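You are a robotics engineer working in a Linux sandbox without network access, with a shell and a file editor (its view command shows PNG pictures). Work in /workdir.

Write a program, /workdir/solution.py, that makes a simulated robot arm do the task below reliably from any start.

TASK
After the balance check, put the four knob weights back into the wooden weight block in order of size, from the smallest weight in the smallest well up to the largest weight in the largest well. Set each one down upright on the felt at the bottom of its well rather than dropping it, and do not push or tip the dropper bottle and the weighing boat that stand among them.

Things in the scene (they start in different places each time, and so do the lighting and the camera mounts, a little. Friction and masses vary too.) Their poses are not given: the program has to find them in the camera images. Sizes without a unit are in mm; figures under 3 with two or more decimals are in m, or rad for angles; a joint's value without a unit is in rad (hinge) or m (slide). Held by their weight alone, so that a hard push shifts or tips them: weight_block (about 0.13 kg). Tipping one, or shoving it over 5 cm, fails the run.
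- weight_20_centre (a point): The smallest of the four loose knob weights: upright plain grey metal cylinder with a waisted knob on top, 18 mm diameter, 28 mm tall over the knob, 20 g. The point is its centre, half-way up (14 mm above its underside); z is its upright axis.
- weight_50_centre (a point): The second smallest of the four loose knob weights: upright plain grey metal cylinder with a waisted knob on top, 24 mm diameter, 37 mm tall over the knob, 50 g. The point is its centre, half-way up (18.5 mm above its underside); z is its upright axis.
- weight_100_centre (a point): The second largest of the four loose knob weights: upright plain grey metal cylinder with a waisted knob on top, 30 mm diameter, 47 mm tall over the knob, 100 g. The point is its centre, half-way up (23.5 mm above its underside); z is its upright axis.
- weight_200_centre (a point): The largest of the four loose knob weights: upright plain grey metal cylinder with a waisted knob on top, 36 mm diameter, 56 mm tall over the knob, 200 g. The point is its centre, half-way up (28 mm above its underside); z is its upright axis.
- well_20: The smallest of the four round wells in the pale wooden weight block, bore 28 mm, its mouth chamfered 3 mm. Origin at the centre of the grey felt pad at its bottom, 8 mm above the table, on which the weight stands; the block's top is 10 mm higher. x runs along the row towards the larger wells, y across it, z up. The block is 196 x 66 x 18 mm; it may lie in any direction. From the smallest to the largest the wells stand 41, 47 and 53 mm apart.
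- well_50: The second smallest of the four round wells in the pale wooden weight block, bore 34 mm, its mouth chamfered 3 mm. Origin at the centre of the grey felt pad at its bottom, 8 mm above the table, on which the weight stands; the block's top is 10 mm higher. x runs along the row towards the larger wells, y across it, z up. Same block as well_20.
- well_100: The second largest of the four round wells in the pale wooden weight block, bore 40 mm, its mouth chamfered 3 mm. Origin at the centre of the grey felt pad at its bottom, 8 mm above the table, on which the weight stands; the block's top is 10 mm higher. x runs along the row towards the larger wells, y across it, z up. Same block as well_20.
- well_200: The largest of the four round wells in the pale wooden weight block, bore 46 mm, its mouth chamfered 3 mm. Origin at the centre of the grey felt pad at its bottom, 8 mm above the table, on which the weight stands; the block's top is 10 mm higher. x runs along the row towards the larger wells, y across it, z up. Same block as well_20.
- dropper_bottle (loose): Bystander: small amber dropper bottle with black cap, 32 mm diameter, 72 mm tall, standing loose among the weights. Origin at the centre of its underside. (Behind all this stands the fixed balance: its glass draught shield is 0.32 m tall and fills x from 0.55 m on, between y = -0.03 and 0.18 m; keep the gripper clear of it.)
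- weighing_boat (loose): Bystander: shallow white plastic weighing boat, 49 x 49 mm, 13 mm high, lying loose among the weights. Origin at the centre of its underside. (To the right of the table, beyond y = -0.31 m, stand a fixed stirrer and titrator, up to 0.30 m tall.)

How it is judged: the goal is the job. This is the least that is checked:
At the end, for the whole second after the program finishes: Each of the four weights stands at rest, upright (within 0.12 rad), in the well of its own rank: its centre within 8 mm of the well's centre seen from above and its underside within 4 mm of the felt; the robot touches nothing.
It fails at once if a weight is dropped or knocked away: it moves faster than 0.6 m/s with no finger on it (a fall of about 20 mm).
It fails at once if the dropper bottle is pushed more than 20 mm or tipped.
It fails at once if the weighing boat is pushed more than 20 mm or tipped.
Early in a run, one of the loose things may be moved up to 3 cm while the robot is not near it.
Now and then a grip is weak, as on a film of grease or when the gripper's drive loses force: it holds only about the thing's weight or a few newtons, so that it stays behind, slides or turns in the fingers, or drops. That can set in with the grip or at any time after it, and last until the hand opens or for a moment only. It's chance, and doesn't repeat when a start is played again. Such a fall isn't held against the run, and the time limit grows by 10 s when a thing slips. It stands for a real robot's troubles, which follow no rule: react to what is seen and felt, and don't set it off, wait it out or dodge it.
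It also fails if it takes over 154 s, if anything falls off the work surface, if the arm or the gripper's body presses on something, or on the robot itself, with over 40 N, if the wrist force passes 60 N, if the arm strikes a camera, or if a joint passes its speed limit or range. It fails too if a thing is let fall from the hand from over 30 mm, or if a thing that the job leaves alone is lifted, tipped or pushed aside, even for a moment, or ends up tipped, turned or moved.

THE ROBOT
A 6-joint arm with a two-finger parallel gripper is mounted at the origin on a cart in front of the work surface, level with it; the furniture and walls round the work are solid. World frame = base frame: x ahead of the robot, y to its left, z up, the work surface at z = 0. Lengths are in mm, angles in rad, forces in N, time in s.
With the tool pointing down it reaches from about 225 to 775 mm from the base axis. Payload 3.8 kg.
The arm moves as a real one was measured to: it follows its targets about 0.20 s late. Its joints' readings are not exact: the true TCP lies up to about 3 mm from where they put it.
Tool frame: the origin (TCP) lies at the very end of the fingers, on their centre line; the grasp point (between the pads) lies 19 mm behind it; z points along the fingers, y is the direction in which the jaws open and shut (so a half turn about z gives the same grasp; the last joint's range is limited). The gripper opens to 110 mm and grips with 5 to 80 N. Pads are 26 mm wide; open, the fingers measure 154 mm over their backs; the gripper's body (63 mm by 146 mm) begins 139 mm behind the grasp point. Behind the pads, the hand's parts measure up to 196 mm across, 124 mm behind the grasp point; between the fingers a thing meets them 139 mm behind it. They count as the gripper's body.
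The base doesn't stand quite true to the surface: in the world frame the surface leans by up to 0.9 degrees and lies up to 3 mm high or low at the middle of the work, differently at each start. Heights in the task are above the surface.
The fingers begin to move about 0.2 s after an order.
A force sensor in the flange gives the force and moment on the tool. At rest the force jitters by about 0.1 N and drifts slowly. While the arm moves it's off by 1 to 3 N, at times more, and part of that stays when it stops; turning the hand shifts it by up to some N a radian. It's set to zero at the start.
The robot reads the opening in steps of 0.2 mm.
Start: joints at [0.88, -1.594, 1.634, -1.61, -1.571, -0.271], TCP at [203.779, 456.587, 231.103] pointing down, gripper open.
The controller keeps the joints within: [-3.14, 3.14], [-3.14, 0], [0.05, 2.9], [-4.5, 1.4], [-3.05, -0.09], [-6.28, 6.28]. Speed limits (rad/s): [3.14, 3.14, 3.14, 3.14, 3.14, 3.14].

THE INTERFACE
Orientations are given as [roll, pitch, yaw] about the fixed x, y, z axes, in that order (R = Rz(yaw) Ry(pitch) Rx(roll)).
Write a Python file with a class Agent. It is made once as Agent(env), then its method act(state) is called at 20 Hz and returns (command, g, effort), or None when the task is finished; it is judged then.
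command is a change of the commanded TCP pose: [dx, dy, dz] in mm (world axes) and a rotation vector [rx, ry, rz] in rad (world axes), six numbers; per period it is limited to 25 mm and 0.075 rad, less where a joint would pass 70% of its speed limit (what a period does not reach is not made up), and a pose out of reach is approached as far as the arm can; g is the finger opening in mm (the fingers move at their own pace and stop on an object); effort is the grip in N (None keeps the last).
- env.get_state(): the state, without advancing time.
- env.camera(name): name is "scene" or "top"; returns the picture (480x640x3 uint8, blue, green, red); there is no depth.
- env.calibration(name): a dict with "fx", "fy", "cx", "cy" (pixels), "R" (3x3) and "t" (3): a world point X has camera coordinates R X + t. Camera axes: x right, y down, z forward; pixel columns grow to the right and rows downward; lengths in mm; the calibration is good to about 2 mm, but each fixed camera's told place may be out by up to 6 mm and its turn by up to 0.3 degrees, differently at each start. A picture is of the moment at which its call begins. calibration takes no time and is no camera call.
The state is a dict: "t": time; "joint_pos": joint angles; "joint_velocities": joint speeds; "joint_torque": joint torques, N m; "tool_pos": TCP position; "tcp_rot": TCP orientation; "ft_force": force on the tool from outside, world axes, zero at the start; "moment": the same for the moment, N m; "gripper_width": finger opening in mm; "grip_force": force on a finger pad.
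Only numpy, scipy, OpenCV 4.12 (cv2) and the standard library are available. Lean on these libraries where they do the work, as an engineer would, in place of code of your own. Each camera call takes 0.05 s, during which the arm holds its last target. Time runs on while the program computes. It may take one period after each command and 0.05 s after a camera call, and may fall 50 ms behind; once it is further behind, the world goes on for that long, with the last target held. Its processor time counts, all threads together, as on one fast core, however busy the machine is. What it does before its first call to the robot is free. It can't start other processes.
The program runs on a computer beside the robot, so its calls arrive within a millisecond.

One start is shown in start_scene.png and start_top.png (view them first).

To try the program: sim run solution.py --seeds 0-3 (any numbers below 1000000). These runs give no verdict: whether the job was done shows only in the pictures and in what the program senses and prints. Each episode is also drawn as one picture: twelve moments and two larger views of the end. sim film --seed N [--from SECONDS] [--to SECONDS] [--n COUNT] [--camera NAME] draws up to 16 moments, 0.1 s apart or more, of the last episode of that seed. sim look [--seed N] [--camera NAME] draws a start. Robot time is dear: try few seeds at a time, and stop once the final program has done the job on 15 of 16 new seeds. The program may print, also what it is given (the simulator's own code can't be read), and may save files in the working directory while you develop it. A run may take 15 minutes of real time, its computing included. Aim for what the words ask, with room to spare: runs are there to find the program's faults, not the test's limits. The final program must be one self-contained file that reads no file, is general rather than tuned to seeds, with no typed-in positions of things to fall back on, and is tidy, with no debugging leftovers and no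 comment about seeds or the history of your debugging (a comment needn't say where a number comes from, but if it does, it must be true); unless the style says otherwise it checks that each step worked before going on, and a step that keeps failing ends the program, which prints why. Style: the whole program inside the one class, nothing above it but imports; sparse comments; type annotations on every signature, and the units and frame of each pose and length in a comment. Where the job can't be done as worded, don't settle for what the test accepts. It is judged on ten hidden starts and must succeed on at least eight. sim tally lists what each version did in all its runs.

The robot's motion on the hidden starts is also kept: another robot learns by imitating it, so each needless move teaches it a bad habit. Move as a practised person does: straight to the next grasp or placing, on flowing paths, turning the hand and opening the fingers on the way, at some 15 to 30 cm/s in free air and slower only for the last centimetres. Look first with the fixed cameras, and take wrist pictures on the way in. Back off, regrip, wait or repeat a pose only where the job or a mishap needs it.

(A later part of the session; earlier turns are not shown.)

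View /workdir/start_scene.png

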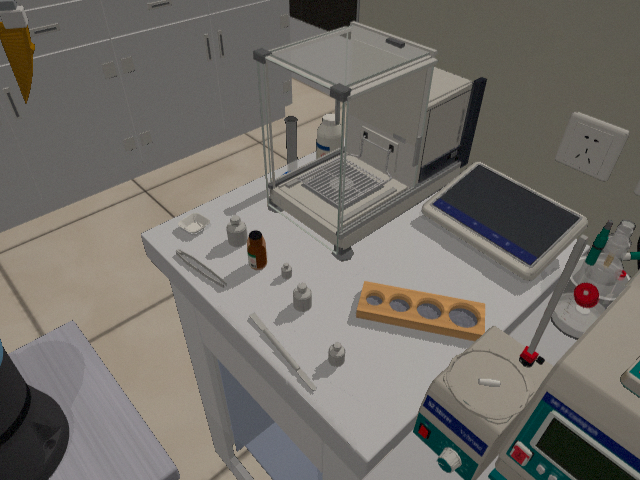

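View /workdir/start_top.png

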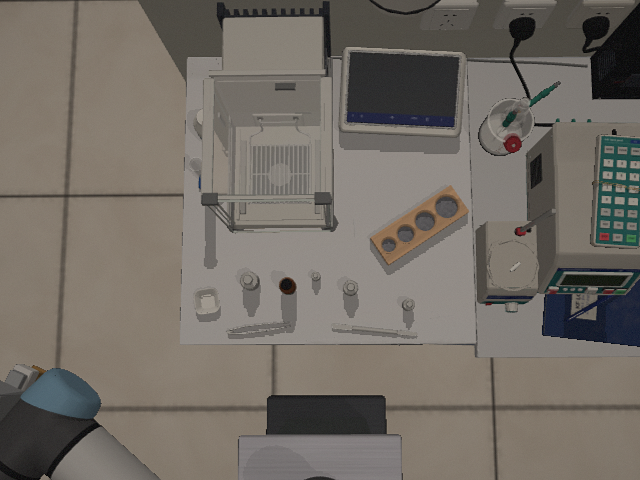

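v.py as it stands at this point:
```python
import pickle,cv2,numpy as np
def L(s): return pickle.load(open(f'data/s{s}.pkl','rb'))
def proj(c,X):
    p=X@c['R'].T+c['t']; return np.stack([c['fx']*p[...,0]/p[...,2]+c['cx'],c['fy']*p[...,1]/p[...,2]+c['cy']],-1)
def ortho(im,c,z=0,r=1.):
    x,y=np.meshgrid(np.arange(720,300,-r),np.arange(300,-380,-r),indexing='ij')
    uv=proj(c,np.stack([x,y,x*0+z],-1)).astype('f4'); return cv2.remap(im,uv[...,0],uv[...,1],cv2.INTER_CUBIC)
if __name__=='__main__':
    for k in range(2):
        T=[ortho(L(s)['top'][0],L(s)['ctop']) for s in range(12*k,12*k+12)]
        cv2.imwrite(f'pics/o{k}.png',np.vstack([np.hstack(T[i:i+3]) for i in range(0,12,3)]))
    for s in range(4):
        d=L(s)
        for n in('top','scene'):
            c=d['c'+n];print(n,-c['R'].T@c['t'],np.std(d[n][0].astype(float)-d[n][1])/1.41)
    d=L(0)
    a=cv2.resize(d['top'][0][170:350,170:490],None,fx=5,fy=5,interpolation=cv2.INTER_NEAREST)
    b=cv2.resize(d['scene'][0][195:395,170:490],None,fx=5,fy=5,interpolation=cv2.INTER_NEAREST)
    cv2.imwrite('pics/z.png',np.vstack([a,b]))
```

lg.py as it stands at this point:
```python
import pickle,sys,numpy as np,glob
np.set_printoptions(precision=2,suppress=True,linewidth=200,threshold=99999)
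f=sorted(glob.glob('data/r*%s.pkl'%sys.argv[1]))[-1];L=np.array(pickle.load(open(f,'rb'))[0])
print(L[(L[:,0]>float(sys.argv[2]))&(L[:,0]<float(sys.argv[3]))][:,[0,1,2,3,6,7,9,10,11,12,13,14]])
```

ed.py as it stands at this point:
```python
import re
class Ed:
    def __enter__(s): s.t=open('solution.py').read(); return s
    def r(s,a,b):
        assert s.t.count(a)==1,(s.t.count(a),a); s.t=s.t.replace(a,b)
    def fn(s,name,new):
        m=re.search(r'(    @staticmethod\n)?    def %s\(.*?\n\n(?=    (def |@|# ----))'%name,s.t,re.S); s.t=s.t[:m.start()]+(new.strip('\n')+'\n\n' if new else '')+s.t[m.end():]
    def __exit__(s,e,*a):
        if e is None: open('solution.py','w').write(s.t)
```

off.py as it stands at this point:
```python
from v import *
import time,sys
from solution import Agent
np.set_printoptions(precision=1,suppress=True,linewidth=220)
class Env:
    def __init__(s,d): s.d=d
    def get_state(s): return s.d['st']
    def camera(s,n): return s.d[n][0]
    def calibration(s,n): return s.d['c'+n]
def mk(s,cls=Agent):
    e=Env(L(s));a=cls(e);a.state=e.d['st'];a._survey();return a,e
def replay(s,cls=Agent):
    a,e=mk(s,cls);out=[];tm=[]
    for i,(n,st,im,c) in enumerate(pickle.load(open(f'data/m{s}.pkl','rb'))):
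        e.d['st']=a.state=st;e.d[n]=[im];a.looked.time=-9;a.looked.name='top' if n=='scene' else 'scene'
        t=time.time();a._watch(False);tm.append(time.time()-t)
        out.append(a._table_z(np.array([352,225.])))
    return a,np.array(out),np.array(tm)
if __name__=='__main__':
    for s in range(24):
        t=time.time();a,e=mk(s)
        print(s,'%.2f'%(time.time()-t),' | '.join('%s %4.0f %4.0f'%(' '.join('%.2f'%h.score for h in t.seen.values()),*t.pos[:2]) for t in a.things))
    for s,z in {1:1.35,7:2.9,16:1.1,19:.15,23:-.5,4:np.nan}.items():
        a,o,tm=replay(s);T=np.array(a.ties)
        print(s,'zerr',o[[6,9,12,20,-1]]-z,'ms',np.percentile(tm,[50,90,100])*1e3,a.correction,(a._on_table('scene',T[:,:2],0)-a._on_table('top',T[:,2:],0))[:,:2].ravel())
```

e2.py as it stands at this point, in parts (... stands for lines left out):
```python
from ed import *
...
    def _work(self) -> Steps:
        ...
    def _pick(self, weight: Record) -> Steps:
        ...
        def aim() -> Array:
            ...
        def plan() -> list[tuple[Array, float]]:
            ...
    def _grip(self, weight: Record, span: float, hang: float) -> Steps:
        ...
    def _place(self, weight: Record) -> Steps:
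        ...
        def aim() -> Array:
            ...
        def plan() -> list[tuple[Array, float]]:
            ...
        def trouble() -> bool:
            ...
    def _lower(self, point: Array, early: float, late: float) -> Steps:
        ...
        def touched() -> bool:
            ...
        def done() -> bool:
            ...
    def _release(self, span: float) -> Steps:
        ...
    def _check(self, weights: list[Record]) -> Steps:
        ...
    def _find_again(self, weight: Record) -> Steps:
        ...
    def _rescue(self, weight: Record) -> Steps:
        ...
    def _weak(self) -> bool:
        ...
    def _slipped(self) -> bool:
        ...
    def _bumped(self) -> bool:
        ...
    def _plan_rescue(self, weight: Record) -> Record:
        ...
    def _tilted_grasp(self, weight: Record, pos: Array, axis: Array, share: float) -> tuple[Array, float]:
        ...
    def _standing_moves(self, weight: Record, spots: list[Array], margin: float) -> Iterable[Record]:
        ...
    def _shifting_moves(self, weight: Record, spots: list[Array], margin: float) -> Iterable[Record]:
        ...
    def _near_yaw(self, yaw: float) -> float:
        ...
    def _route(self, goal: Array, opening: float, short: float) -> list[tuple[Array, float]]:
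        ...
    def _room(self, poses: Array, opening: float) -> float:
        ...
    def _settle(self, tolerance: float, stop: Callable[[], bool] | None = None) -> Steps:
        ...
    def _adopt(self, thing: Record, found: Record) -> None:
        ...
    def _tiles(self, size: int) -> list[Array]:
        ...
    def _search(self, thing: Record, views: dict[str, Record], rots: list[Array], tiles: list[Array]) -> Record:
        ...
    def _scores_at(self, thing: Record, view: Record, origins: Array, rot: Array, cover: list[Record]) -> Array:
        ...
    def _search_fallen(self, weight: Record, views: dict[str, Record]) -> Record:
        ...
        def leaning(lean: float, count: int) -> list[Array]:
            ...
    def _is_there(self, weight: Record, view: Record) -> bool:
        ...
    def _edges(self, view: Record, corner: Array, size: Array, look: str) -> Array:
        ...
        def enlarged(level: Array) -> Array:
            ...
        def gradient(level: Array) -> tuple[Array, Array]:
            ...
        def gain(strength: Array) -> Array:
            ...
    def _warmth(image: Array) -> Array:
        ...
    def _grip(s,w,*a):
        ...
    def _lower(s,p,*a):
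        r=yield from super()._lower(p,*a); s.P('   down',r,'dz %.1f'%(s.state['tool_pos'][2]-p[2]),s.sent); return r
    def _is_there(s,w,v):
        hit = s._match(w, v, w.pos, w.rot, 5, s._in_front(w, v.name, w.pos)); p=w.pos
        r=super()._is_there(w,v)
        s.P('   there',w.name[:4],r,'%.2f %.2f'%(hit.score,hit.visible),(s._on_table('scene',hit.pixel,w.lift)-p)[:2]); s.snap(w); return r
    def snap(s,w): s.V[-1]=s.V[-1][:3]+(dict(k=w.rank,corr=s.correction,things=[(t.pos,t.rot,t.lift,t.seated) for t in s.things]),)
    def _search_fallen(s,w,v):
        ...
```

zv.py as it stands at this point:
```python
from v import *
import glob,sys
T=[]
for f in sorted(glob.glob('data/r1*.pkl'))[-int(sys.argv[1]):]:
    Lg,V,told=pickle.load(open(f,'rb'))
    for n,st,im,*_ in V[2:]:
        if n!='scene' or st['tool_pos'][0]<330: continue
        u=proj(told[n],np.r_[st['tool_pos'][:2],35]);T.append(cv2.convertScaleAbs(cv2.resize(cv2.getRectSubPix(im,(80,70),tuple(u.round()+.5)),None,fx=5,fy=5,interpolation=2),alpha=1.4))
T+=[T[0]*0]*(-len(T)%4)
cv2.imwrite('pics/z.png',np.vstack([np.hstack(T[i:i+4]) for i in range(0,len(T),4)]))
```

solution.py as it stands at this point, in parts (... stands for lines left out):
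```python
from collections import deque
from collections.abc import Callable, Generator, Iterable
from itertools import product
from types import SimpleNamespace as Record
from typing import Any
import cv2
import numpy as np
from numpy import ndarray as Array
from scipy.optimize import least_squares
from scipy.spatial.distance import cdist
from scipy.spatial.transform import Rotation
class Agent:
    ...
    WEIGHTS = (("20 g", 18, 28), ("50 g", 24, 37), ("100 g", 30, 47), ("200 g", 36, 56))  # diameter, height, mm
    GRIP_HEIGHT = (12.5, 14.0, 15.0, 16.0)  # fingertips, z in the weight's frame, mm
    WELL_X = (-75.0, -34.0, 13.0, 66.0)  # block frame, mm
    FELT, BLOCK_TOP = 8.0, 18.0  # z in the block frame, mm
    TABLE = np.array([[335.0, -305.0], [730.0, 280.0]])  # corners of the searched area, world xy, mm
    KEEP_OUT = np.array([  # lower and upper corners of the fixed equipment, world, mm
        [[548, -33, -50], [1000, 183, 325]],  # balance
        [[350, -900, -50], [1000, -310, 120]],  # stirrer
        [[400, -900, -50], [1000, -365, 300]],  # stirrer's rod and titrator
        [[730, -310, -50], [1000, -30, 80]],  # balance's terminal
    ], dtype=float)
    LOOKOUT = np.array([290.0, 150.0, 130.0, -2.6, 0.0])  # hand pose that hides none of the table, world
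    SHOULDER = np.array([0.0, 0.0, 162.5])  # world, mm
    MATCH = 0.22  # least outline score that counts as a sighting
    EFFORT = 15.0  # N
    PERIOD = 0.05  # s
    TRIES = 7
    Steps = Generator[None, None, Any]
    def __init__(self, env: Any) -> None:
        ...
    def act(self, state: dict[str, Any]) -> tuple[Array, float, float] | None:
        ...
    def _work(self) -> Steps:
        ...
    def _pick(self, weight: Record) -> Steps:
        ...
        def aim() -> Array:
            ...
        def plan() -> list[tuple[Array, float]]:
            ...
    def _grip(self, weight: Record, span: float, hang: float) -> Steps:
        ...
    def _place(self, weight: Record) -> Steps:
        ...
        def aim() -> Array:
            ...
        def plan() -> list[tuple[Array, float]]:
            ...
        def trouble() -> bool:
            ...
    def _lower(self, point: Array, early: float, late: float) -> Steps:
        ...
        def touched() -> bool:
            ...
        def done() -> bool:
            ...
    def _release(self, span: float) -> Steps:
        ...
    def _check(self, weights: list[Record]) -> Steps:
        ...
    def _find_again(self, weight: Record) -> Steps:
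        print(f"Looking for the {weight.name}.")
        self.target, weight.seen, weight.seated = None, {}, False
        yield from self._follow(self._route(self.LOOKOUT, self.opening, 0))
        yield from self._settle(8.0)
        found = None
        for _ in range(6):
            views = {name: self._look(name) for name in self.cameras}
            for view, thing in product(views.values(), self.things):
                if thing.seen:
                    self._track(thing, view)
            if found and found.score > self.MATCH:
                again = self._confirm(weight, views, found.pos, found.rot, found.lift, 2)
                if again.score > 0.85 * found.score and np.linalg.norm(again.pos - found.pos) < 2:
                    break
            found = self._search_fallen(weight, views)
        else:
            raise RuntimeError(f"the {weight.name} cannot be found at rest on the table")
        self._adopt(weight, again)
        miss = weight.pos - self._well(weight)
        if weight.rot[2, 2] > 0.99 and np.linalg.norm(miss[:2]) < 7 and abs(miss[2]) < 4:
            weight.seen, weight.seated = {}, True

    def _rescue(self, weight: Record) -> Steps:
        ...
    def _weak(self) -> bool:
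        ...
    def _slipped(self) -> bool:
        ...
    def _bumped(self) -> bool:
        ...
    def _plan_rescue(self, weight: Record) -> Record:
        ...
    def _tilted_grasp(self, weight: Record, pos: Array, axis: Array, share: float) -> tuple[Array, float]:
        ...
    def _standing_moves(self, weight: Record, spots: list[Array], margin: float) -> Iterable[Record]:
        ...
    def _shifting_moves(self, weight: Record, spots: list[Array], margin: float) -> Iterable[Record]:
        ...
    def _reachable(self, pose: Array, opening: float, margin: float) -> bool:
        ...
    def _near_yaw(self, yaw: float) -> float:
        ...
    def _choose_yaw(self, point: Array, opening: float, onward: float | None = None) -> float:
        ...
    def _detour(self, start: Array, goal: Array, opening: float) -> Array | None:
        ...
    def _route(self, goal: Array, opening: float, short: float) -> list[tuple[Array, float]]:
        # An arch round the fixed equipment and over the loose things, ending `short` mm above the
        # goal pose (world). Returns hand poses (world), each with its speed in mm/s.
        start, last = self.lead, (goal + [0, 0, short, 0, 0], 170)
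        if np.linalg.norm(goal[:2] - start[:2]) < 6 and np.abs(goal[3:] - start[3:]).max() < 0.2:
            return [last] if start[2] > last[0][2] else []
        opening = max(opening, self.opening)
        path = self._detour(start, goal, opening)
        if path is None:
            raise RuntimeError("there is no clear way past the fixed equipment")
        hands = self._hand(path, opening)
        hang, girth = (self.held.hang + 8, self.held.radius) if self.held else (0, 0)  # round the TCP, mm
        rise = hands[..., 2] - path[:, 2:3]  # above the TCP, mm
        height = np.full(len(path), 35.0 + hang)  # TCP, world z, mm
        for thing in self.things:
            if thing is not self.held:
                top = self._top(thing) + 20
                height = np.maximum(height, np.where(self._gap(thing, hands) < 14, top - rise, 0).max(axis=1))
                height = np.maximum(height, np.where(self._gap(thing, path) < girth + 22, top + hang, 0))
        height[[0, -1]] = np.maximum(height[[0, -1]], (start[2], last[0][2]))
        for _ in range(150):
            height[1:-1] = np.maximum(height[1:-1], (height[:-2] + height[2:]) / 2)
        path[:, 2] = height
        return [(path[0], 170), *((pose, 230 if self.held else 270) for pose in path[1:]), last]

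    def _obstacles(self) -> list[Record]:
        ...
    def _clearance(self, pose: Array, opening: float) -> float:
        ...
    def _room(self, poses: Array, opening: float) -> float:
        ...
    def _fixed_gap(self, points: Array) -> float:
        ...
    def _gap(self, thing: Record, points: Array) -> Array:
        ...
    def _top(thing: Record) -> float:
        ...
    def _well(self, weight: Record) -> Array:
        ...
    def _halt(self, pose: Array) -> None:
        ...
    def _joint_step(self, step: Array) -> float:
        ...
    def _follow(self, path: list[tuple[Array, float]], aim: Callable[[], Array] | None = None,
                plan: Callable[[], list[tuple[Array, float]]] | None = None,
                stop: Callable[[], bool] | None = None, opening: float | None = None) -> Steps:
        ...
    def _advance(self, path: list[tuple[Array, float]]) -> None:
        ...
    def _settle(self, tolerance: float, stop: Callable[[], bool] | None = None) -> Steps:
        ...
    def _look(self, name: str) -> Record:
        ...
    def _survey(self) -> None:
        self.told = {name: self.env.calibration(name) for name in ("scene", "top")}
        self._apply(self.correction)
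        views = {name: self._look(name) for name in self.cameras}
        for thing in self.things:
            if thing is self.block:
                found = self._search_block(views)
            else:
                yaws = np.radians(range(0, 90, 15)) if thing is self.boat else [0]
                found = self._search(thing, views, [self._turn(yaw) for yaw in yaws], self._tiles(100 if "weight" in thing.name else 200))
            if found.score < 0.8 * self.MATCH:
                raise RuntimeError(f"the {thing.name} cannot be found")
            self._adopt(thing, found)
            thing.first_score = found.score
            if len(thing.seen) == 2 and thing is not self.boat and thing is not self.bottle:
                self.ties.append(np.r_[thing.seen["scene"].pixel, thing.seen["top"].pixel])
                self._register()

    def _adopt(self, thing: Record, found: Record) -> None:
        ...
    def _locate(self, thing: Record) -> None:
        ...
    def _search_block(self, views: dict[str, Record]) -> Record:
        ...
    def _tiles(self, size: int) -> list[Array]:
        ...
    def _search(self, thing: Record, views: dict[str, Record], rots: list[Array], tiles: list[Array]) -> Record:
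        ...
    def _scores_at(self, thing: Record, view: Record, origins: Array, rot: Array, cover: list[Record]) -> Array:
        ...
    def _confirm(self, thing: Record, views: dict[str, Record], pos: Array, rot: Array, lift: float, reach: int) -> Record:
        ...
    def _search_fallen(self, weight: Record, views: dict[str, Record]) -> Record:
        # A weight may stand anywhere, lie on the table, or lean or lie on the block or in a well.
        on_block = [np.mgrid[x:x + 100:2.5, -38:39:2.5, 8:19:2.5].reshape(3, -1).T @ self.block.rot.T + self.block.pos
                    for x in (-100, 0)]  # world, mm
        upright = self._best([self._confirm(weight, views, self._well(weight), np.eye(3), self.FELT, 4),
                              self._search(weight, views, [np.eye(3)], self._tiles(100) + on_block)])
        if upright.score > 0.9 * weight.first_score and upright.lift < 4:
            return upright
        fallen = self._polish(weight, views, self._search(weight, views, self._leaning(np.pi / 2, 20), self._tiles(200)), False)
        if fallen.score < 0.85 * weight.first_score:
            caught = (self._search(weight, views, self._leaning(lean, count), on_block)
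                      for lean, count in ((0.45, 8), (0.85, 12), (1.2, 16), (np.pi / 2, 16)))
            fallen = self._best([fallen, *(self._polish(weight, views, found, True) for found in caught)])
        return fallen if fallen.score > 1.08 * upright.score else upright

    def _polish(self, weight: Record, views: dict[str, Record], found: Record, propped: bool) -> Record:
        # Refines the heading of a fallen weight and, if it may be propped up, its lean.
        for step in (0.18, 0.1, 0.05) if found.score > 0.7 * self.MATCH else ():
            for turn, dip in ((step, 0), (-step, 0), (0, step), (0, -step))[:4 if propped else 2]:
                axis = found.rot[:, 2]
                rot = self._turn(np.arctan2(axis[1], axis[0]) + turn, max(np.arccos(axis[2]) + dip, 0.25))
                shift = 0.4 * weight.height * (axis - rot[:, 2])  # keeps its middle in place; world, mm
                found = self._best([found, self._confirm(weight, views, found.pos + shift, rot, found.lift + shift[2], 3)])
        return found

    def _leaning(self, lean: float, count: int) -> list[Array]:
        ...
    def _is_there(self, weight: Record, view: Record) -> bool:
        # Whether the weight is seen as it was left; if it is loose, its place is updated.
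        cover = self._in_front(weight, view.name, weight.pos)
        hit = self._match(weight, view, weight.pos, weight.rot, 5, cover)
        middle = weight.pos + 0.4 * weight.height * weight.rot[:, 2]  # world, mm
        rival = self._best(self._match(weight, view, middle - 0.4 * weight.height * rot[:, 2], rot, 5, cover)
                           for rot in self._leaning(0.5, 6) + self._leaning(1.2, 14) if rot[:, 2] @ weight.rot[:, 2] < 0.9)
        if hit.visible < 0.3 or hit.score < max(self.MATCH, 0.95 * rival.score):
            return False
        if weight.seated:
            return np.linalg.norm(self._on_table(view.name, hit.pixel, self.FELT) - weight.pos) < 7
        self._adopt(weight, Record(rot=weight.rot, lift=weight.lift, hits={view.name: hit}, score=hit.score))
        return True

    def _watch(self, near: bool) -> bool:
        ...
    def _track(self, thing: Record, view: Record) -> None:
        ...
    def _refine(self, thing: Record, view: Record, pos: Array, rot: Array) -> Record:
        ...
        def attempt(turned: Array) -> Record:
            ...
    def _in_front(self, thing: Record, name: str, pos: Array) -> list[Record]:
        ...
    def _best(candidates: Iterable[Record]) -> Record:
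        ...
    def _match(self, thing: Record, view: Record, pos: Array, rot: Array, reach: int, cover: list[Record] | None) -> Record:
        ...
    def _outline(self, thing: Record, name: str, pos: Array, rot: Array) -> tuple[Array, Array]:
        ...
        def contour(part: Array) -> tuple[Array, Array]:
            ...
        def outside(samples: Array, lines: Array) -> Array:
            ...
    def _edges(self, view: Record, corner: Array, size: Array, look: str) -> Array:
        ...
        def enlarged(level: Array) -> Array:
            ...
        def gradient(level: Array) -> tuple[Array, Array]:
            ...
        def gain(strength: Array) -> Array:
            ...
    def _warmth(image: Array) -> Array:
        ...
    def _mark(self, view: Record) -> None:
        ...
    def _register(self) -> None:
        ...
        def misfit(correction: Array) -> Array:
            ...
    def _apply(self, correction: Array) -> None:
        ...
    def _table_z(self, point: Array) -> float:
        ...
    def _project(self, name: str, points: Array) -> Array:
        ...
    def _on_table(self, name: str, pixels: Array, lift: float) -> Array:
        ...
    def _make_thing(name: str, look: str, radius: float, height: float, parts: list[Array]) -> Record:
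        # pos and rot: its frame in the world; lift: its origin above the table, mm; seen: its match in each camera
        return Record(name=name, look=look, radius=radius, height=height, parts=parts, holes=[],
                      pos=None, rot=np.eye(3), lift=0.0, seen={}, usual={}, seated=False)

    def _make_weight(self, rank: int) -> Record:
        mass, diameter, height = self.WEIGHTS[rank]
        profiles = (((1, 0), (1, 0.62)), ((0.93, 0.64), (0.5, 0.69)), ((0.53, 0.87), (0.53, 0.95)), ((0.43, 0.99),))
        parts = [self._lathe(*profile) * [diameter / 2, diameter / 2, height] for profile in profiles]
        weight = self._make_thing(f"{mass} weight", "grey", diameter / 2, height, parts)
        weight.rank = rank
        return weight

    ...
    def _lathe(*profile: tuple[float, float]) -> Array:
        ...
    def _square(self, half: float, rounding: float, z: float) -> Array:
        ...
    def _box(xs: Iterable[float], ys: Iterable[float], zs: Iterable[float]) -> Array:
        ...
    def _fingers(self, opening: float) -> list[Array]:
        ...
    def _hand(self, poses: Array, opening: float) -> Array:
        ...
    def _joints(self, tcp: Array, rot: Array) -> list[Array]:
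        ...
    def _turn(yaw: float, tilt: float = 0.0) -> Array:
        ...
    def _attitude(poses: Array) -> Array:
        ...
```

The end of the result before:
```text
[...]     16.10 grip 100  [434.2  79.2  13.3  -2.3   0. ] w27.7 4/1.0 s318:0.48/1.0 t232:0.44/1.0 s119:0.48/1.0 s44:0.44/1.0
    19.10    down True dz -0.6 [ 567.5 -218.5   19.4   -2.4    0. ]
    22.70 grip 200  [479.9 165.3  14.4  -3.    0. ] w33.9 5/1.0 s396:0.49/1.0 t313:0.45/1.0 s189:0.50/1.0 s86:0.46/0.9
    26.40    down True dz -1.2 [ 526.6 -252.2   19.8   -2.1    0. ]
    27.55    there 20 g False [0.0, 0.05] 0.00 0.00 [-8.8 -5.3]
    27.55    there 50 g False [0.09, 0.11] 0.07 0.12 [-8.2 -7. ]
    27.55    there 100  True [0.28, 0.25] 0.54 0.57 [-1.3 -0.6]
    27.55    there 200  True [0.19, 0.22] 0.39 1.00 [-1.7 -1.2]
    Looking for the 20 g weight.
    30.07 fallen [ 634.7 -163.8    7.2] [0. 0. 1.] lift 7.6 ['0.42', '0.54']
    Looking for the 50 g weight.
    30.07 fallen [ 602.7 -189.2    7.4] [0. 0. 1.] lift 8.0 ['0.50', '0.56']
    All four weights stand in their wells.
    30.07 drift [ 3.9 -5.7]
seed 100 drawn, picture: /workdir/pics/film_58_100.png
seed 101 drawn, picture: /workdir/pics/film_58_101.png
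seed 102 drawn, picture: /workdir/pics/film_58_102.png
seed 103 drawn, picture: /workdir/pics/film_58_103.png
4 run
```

```bash
cd /workdir; python3 - <<'E'
from v import *
import glob
Lg,V,told=pickle.load(open(glob.glob('data/r*274132.pkl')[0],'rb'))
T=[cv2.convertScaleAbs(cv2.resize(cv2.getRectSubPix(x[2],(80,80),tuple(proj(told[x[0]],np.array([395,85,10])).round()+.5)),None,fx=6,fy=6,interpolation=2),alpha=1.2) for x in V[2:8]]
cv2.imwrite('pics/z.png',np.vstack([np.hstack(T[:3]),np.hstack(T[3:])]))
E
python3 lg.py 274132 28.3 29.1
```

View /workdir/pics/z.png

```text
[[ 28.33 400.8   62.48  47.91  28.01  -1.94  -0.29  -0.81  -0.73  19.84  14.99   0.  ]
 [ 28.38 400.9   62.42  43.37  25.66  -1.94  -0.11  -0.68  -0.95  19.84  14.99   0.  ]
 [ 28.43 400.95  62.43  39.03  23.44  -1.94  -0.23  -0.51  -0.56  19.84  14.99   0.  ]
 [ 28.48 400.97  62.47  35.14  21.36  -1.94  -0.5   -0.88  -0.87  19.84  14.99   0.  ]
 [ 28.53 400.99  62.49  31.75  19.52  -1.94  -0.23  -0.99  -1.34  19.84  14.99   0.  ]
 [ 28.58 401.    62.52  28.77  17.98  -1.94  -0.37  -0.38  -1.6   19.84  14.99   0.  ]
 [ 28.63 401.    62.54  26.13  16.73  -1.94  -0.2   -0.3   -0.94  19.84  14.99   0.  ]
 [ 28.68 401.    62.56  23.79  15.71  -1.94  -0.35  -0.62  -0.88  19.84  14.99   0.  ]
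 [ 28.73 401.35  62.82  22.17  22.47  -1.94  -6.61  -1.14  24.65  20.01  15.11  38.  ]
 [ 28.78 401.83  62.89  20.93  22.47  -1.94  -8.23  -0.51  33.71  20.18  15.1   38.  ]
 [ 28.83 401.88  62.91  20.26  22.47  -1.94  -7.61  -1.69  29.23  20.18  15.05  38.  ]
 [ 28.88 401.75  62.86  20.63  22.47  -1.94  -4.97  -0.42  20.16  20.18  15.02  38.  ]
 [ 28.93 401.57  62.78  21.14  22.47  -1.94  -1.34   0.91   9.43  20.18  15.02  38.  ]
 [ 28.98 401.25  62.61  21.4   22.47  -1.94  -0.59  -0.6   -1.01  28.73   0.    38.  ]
 [ 29.03 401.07  62.58  21.67  22.78  -1.94  -0.17  -0.57  -0.61  34.71   0.    38.  ]
 [ 29.08 401.05  62.59  21.96  24.15  -1.94  -0.08  -0.38  -0.61  36.94   0.    38.  ]]
```

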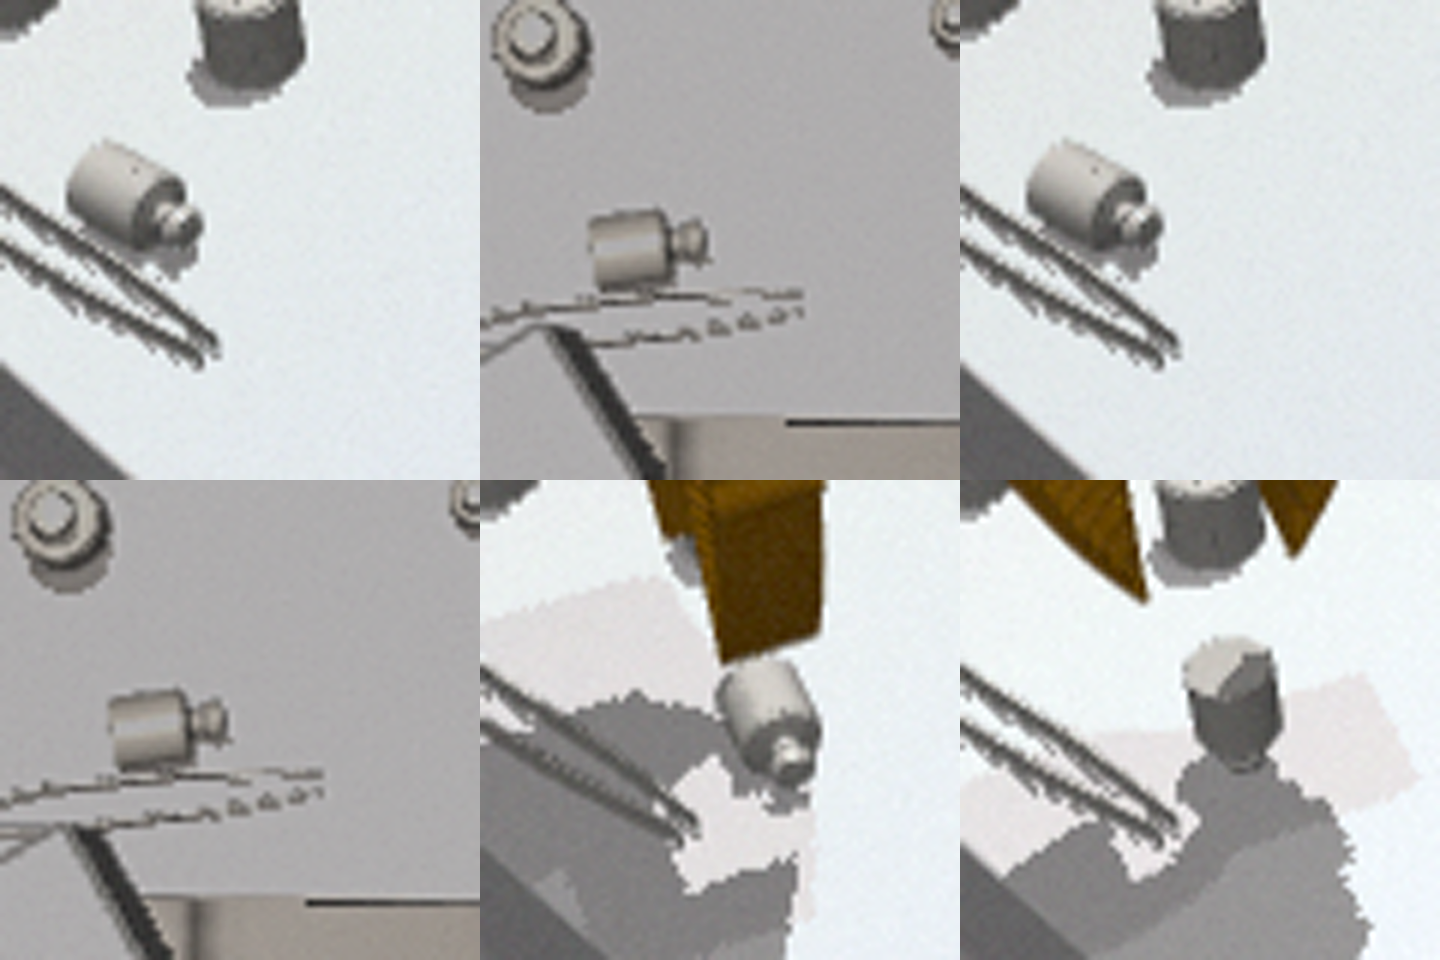

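```bash
cd /workdir; python3 - <<'E'
from ed import *
with Ed() as e:
    e.r("[290.0, 150.0, 130.0, -2.6, 0.0]","[260.0, 220.0, 130.0, -2.7, 0.0]")
    e.r("profiles = (((1, 0), (1, 0.62)), ((0.93, 0.64), (0.5, 0.69)), ((0.53, 0.87), (0.53, 0.95)), ((0.43, 0.99),))",
        "profiles = (((1, 0), (1, 0.62)), ((0.93, 0.64), (0.5, 0.69)), ((0.38, 0.72), (0.36, 0.82)),  # body, shoulder, neck\n                    ((0.53, 0.87), (0.53, 0.95)), ((0.43, 0.99),))  # knob and its top")
    e.r("""        fallen = self._polish(weight, views, self._search(weight, views, self._leaning(np.pi / 2, 20), self._tiles(200)), False)
""","""        lying = self._search(weight, views, self._leaning(np.pi / 2, 20), self._tiles(200))
        far_end = lying.pos + 0.65 * weight.height * lying.rot[:, 2]  # world, mm
        flipped = self._confirm(weight, views, far_end, self._turn(np.pi) @ lying.rot, lying.lift, 3)
        fallen = self._best(self._polish(weight, views, found, False) for found in (lying, flipped))
""")
    e.r("""            fallen = self._best([fallen, *(self._polish(weight, views, found, True) for found in caught)])
""","""            propped = self._best(self._polish(weight, views, found, True) for found in caught)
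            if propped.score > 1.1 * fallen.score:
                fallen = propped
""")
    e.r("max(np.arccos(axis[2]) + dip, 0.25)","np.clip(np.arccos(axis[2]) + dip, 0.25, 1.75)")
    e.r("""        middle = weight.pos + 0.4""","""        if hit.visible < 0.5 or hit.score < self.MATCH:
            return weight.confirmed and hit.visible < 0.8
        middle = weight.pos + 0.4""")
    e.r("""        if hit.visible < 0.3 or hit.score < max(self.MATCH, 0.95 * rival.score):
            return False
""","""        if hit.score < 0.95 * rival.score:
            return weight.confirmed and hit.visible < 0.8
""")
    e.r("# Whether the weight is seen as it was left; if it is loose, its place is updated.","# Whether the weight is seen as it was left, or is hidden but was seen in its well before.\n        # The place of a loose one is updated.")
    e.r("""        for thing in self.things:
            self._locate(thing)
        return True
""","""            elif thing.seated and not thing.confirmed and view.name == "scene":
                thing.confirmed = self._is_there(thing, view)
        for thing in self.things:
            self._locate(thing)
        return True
""")
    e.r("usual={}, seated=False)","usual={}, seated=False, confirmed=False)")
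    e.r("self.target, weight.seen, weight.seated = None, {}, False","self.target, weight.seen, weight.seated, weight.confirmed = None, {}, False, False")
    e.r("weight.seen, weight.seated = {}, True\n","weight.seen, weight.seated, weight.confirmed = {}, True, True\n")
    e.r("""        upright = self._best([self._confirm(weight, views, self._well(weight), np.eye(3), self.FELT, 4),
                              self._search(weight, views, [np.eye(3)], self._tiles(100) + on_block)])
        if upright.score > 0.9 * weight.first_score and upright.lift < 4:
""","""        upright = self._best([self._confirm(weight, views, self._well(weight), np.eye(3), self.FELT, 4),
                              self._search(weight, views, [np.eye(3)], self._tiles(100) + on_block)])
        if upright.score > max(0.9 * weight.first_score, 0.4 if upright.lift > 4 else 0):
""")
s=open('hook.txt').read()
s=s.replace("    def _is_there(s,w,v):\n","    def _is_there(s,w,v):\n        import sys\n        if sys._getframe(1).f_code.co_name=='_watch': return super()._is_there(w,v)\n")
open('hook.txt','w').write(s)
E
cat > offf.py <<'E'
from off import *
import glob
for f in sorted(glob.glob('data/r1*.pkl')):
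    Lg,V,told=pickle.load(open(f,'rb'))
    idx=[i for i,v in enumerate(V) if len(v)>3 and v[0]=='top']
    if not idx: continue
    e=Env(dict(st=V[0][1],scene=[V[0][2]],top=[V[1][2]],cscene=told['scene'],ctop=told['top']));a=Agent(e);a.state=V[0][1];a._survey()
    for i in (idx if len(idx)<4 else idx[4:]):
        m=V[i][3];a._apply(m['corr'])
        for t,x in zip(a.things,m['things']): t.pos,t.rot,t.lift,t.seated=x
        e.d.update(st=V[i][1],scene=[V[i-1][2]],top=[V[i][2]]);views={n:a._look(n) for n in('scene','top')};w=a.weights[m['k']]
        t=time.time();r=a._search_fallen(w,views);t=time.time()-t
        fl=a._polish(w,views,a._confirm(w,views,r.pos+.65*w.height*r.rot[:,2],a._turn(np.pi)@r.rot,r.lift,3),False)
        print(f[-10:-4],w.name[:4],r.pos,r.rot[:,2],'%.2f flip %.2f first %.2f t %.1f'%(r.score,fl.score,w.first_score,t),[round(float(h.visible),2) for h in r.hits.values()])
E
export OPENBLAS_NUM_THREADS=1; python3 off.py | cut -c1-170 > o.txt & python3 offf.py; wait; sed -n '3p;12p;21p;24,40p' o.txt
```

```text
068016 50 g [ 559.9 -206.6   22.6] [ 0.9  0.5 -0.2] 0.38 flip 0.25 first 0.46 t 5.3 [1.0, 1.0]
068016 50 g [ 559.6 -206.4   25.1] [ 0.9  0.5 -0.2] 0.38 flip 0.24 first 0.46 t 5.3 [1.0, 1.0]
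068016 50 g [ 578.6 -196.4   19.8] [-0.8 -0.4  0.5] 0.40 flip 0.08 first 0.46 t 5.2 [1.0, 1.0]
068016 50 g [ 560.9 -207.2   25.1] [ 0.9  0.5 -0.2] 0.40 flip 0.28 first 0.46 t 5.5 [1.0, 1.0]
072886 100  [501.4 218.5  14.3] [0. 1. 0.] 0.45 flip 0.39 first 0.48 t 3.2 [0.89, 1.0]
646572 50 g [ 578.4 -197.    18.6] [-0.8 -0.3  0.4] 0.42 flip 0.20 first 0.46 t 5.0 [1.0, 1.0]
827512 20 g [388.3  29.5   9.4] [ 0.6 -0.8  0. ] 0.38 flip 0.31 first 0.40 t 3.2 [1.0, 1.0]
211963 50 g [521.9 216.2   9.1] [-1.   0.2  0. ] 0.33 flip 0.25 first 0.39 t 5.6 [0.66, 1.0]
879130 200  [379.4  37.9  17.2] [-0.4 -0.9  0. ] 0.41 flip 0.34 first 0.46 t 3.0 [1.0, 1.0]
763878 20 g [381.3  38.    9.2] [ 0.6 -0.8  0. ] 0.36 flip 0.32 first 0.40 t 3.0 [1.0, 1.0]
274132 50 g [382.  121.9  13.4] [ 0.1 -1.   0. ] 0.43 flip 0.40 first 0.44 t 3.2 [1.0, 0.92]
274132 50 g [410.4  76.3  13.3] [-0.5 -0.8  0. ] 0.25 flip 0.22 first 0.44 t 5.0 [1.0, 1.0]
464283 100  [521.9 224.9  18.4] [0. 1. 0.] 0.41 flip 0.31 first 0.47 t 3.4 [1.0, 1.0]
824744 20 g [ 634.7 -163.8    7.2] [0. 0. 1.] 0.50 flip 0.38 first 0.40 t 0.2 [0.84, 1.0]
824744 50 g [ 602.7 -189.2    7.4] [0. 0. 1.] 0.54 flip 0.41 first 0.45 t 0.2 [0.85, 1.0]
2 1.58 0.73 0.77  574 -207 | 0.46 0.57  432  -67 | 0.40 0.49  402 -164 | 0.35 0.40  417  223 | 0.33 0.30  457  151 | 0.47 0.55  471    6 | 0.34  434   76
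11 1.74 0.73 0.74  563 -206 | 0.48 0.53  459  144 | 0.42 0.46  396 -174 | 0.42 0.44  436  -77 | 0.40 0.40  431   64 | 0.52 0.54  401  220 | 0.29  460   -2
20 1.63 0.72 0.70  578 -209 | 0.49 0.55  413  205 | 0.30 0.38  431   58 | 0.31 0.31  408 -177 | 0.27 0.33  463  141 | 0.41 0.49  470  -13 | 0.35  434  -72
23 1.70 0.73 0.75  593 -203 | 0.52 0.54  464  145 | 0.41 0.40  418  222 | 0.48 0.33  427  -67 | 0.42 0.24  466    3 | 0.42 0.45  411 -186 | 0.36 0.34  428   69
1 zerr [0.1 0.4 0.2 0.4 0.9] ms [31.4 42.3 49.5] [ 0.1  0.3  0.8 -0.3  0.3  0.4  0.6 -0.5 -0.4  2.2 -1.7  0.3 -0.6 -0.   0.7] [-0.  -0.1 -1.5  0.   0.3  0.5 -1.2  1.   0.
7 zerr [-1.  -2.3 -1.9 -1.9 -1.3] ms [29.7 38.8 46.7] [-0.2  0.   1.9  0.8 -0.2  0.7  1.9  0.2 -1.5  2.3 -0.5 -0.4  0.4  0.4  0.7] [ 0.1 -0.   0.4  1.4 -1.4  0.8 -1.7 -1.
16 zerr [-1.5 -0.3  0.1  0.2  0.9] ms [30.  45.  66.2] [ 0.5  0.6  1.4 -0.1 -0.8  1.   1.   1.6 -0.7  2.4 -0.7 -0.7  0.1 -1.2  2.1] [ 0.2  0.  -0.5  1.4 -1.5 -0.1 -0.8  0
19 zerr [ 0.3  0.1 -0.4 -0.2 -0.8] ms [33.4 46.2 55.6] [-0.7 -0.4  0.2  1.5 -0.7 -0.   1.3  0.  -1.4  0.7 -2.7  0.6 -0.2 -0.2 -0.2] [-0.1 -0.   0.7  0.1 -0.4  0.3 -1.1 -0
23 zerr [-0.7 -0.6 -0.3 -0.2  0.6] ms [28.2 36.8 56.9] [ 0.5  0.2  1.4  1.3  0.2  0.2  0.4  0.9  0.8  0.8  0.  -0.2  0.6 -1.6  1.8] [ 0.3  0.  -1.8  0.7 -0.6 -0.1 -0.3  1
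4 zerr [nan nan nan nan nan] ms [22.5 35.1 43.7] [-0.1 -0.5  0.1  1.2 -0.  -0.2 -0.1  0.5  1.   1.7 -1.3  1.5  0.2 -0.6  2. ] [ 0.3 -0.1 -0.3  0.3 -0.2  1.9 -1.4  0.6 -1.
```

```bash
cd /workdir; python3 - <<'E'
from ed import *
with Ed() as e:
    a=e.t.index("        lying = self._search(weight, views, self._leaning(np.pi / 2, 20)"); b=e.t.index("    def _polish")
    e.t=e.t[:a]+'''        fallen = self._orient(weight, views, [self._search(weight, views, self._leaning(np.pi / 2, 20), self._tiles(200))], False)
        if fallen.score < 0.8 * weight.first_score:
            caught = [self._search(weight, views, self._leaning(lean, count), on_block)
                      for lean, count in ((0.45, 8), (0.85, 12), (1.2, 16), (np.pi / 2, 16))]
            propped = self._orient(weight, views, caught, True)
            if propped.score > 1.1 * fallen.score:
                fallen = propped
        return fallen if fallen.score > 1.08 * upright.score else upright

    def _orient(self, weight: Record, views: dict[str, Record], guesses: list[Record], propped: bool) -> Record:
        # The body looks alike either way round, so the knob alone decides among the best poses.
        poses = []
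        for guess in guesses:
            shift = 0.65 * weight.height * guess.rot[:, 2]  # to the body's other end; world, mm
            flipped = self._confirm(weight, views, guess.pos + shift, guess.rot * [1, -1, -1], guess.lift + shift[2], 3)
            poses += [self._polish(weight, views, found, propped) for found in (guess, flipped) if found.rot[2, 2] > -0.2]
        knob = self._make_thing("knob", "grey", 0, 0, weight.parts[2:4])
        merits = [pose.score + 0.5 * self._match(knob, views["top"], pose.pos, pose.rot, 1, []).score for pose in poses]
        print('   ',[(round(float(p.score),2),round(float(m),2)) for p,m in zip(poses,merits)])
        return poses[np.argmax(merits)]

'''+e.t[b:]
E
export OPENBLAS_NUM_THREADS=1; python3 offf.py; sed -i "/print('   '/d" solution.py
```

```text
    [(0.25, 0.39), (0.16, 0.22)]
    [(0.34, 0.46), (0.32, 0.42), (0.37, 0.57), (0.38, 0.16), (0.35, 0.51)]
068016 50 g [ 578.2 -195.8   18.5] [-0.8 -0.4  0.4] 0.37 flip 0.18 first 0.46 t 5.6 [1.0, 1.0]
    [(0.25, 0.4), (0.17, 0.23)]
    [(0.35, 0.45), (0.33, 0.42), (0.37, 0.56), (0.38, 0.15), (0.25, 0.34)]
068016 50 g [ 577.5 -195.4   23.5] [-0.8 -0.4  0.4] 0.37 flip 0.06 first 0.46 t 5.5 [1.0, 1.0]
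    [(0.25, 0.4), (0.16, 0.21)]
    [(0.34, 0.43), (0.4, 0.56), (0.39, 0.56), (0.39, 0.17), (0.28, 0.44)]
068016 50 g [ 578.6 -196.4   19.8] [-0.8 -0.4  0.5] 0.40 flip 0.08 first 0.46 t 5.7 [1.0, 1.0]
    [(0.25, 0.39), (0.17, 0.22)]
    [(0.34, 0.42), (0.38, 0.53), (0.38, 0.54), (0.4, 0.18), (0.28, 0.45)]
068016 50 g [ 579.  -196.6   17.8] [-0.8 -0.4  0.5] 0.38 flip 0.15 first 0.46 t 5.8 [1.0, 1.0]
    [(0.45, 0.58), (0.39, 0.44)]
072886 100  [501.4 218.5  14.3] [0. 1. 0.] 0.45 flip 0.39 first 0.48 t 3.4 [0.89, 1.0]
    [(0.25, 0.39), (0.17, 0.22)]
    [(0.34, 0.46), (0.41, 0.6), (0.42, 0.61), (0.39, 0.17), (0.38, 0.56)]
646572 50 g [ 578.4 -197.    18.6] [-0.8 -0.3  0.4] 0.42 flip 0.20 first 0.46 t 5.4 [1.0, 1.0]
    [(0.38, 0.46), (0.3, 0.33)]
827512 20 g [388.3  29.5   9.4] [ 0.6 -0.8  0. ] 0.38 flip 0.31 first 0.40 t 3.2 [1.0, 1.0]
    [(0.33, 0.38), (0.24, 0.28)]
211963 50 g [521.9 216.2   9.1] [-1.   0.2  0. ] 0.33 flip 0.25 first 0.39 t 3.8 [0.66, 1.0]
    [(0.41, 0.47), (0.34, 0.35)]
879130 200  [379.4  37.9  17.2] [-0.4 -0.9  0. ] 0.41 flip 0.34 first 0.46 t 2.9 [1.0, 1.0]
    [(0.36, 0.43), (0.32, 0.34)]
763878 20 g [381.3  38.    9.2] [ 0.6 -0.8  0. ] 0.36 flip 0.32 first 0.40 t 3.1 [1.0, 1.0]
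    [(0.4, 0.44), (0.43, 0.49)]
274132 50 g [382.  121.9  13.4] [ 0.1 -1.  -0. ] 0.43 flip 0.40 first 0.44 t 3.4 [1.0, 0.92]
    [(0.25, 0.36), (0.23, 0.27)]
    [(0.25, 0.37), (0.24, 0.31), (0.24, 0.34), (0.23, 0.32), (0.07, 0.18)]
274132 50 g [410.4  76.3  13.3] [-0.5 -0.8  0. ] 0.25 flip 0.22 first 0.44 t 5.3 [1.0, 1.0]
    [(0.41, 0.51), (0.31, 0.37)]
464283 100  [521.9 224.9  18.4] [0. 1. 0.] 0.41 flip 0.31 first 0.47 t 3.5 [1.0, 1.0]
824744 20 g [ 634.7 -163.8    7.2] [0. 0. 1.] 0.50 flip 0.38 first 0.40 t 0.2 [0.84, 1.0]
824744 50 g [ 602.7 -189.2    7.4] [0. 0. 1.] 0.54 flip 0.41 first 0.45 t 0.2 [0.85, 1.0]
```

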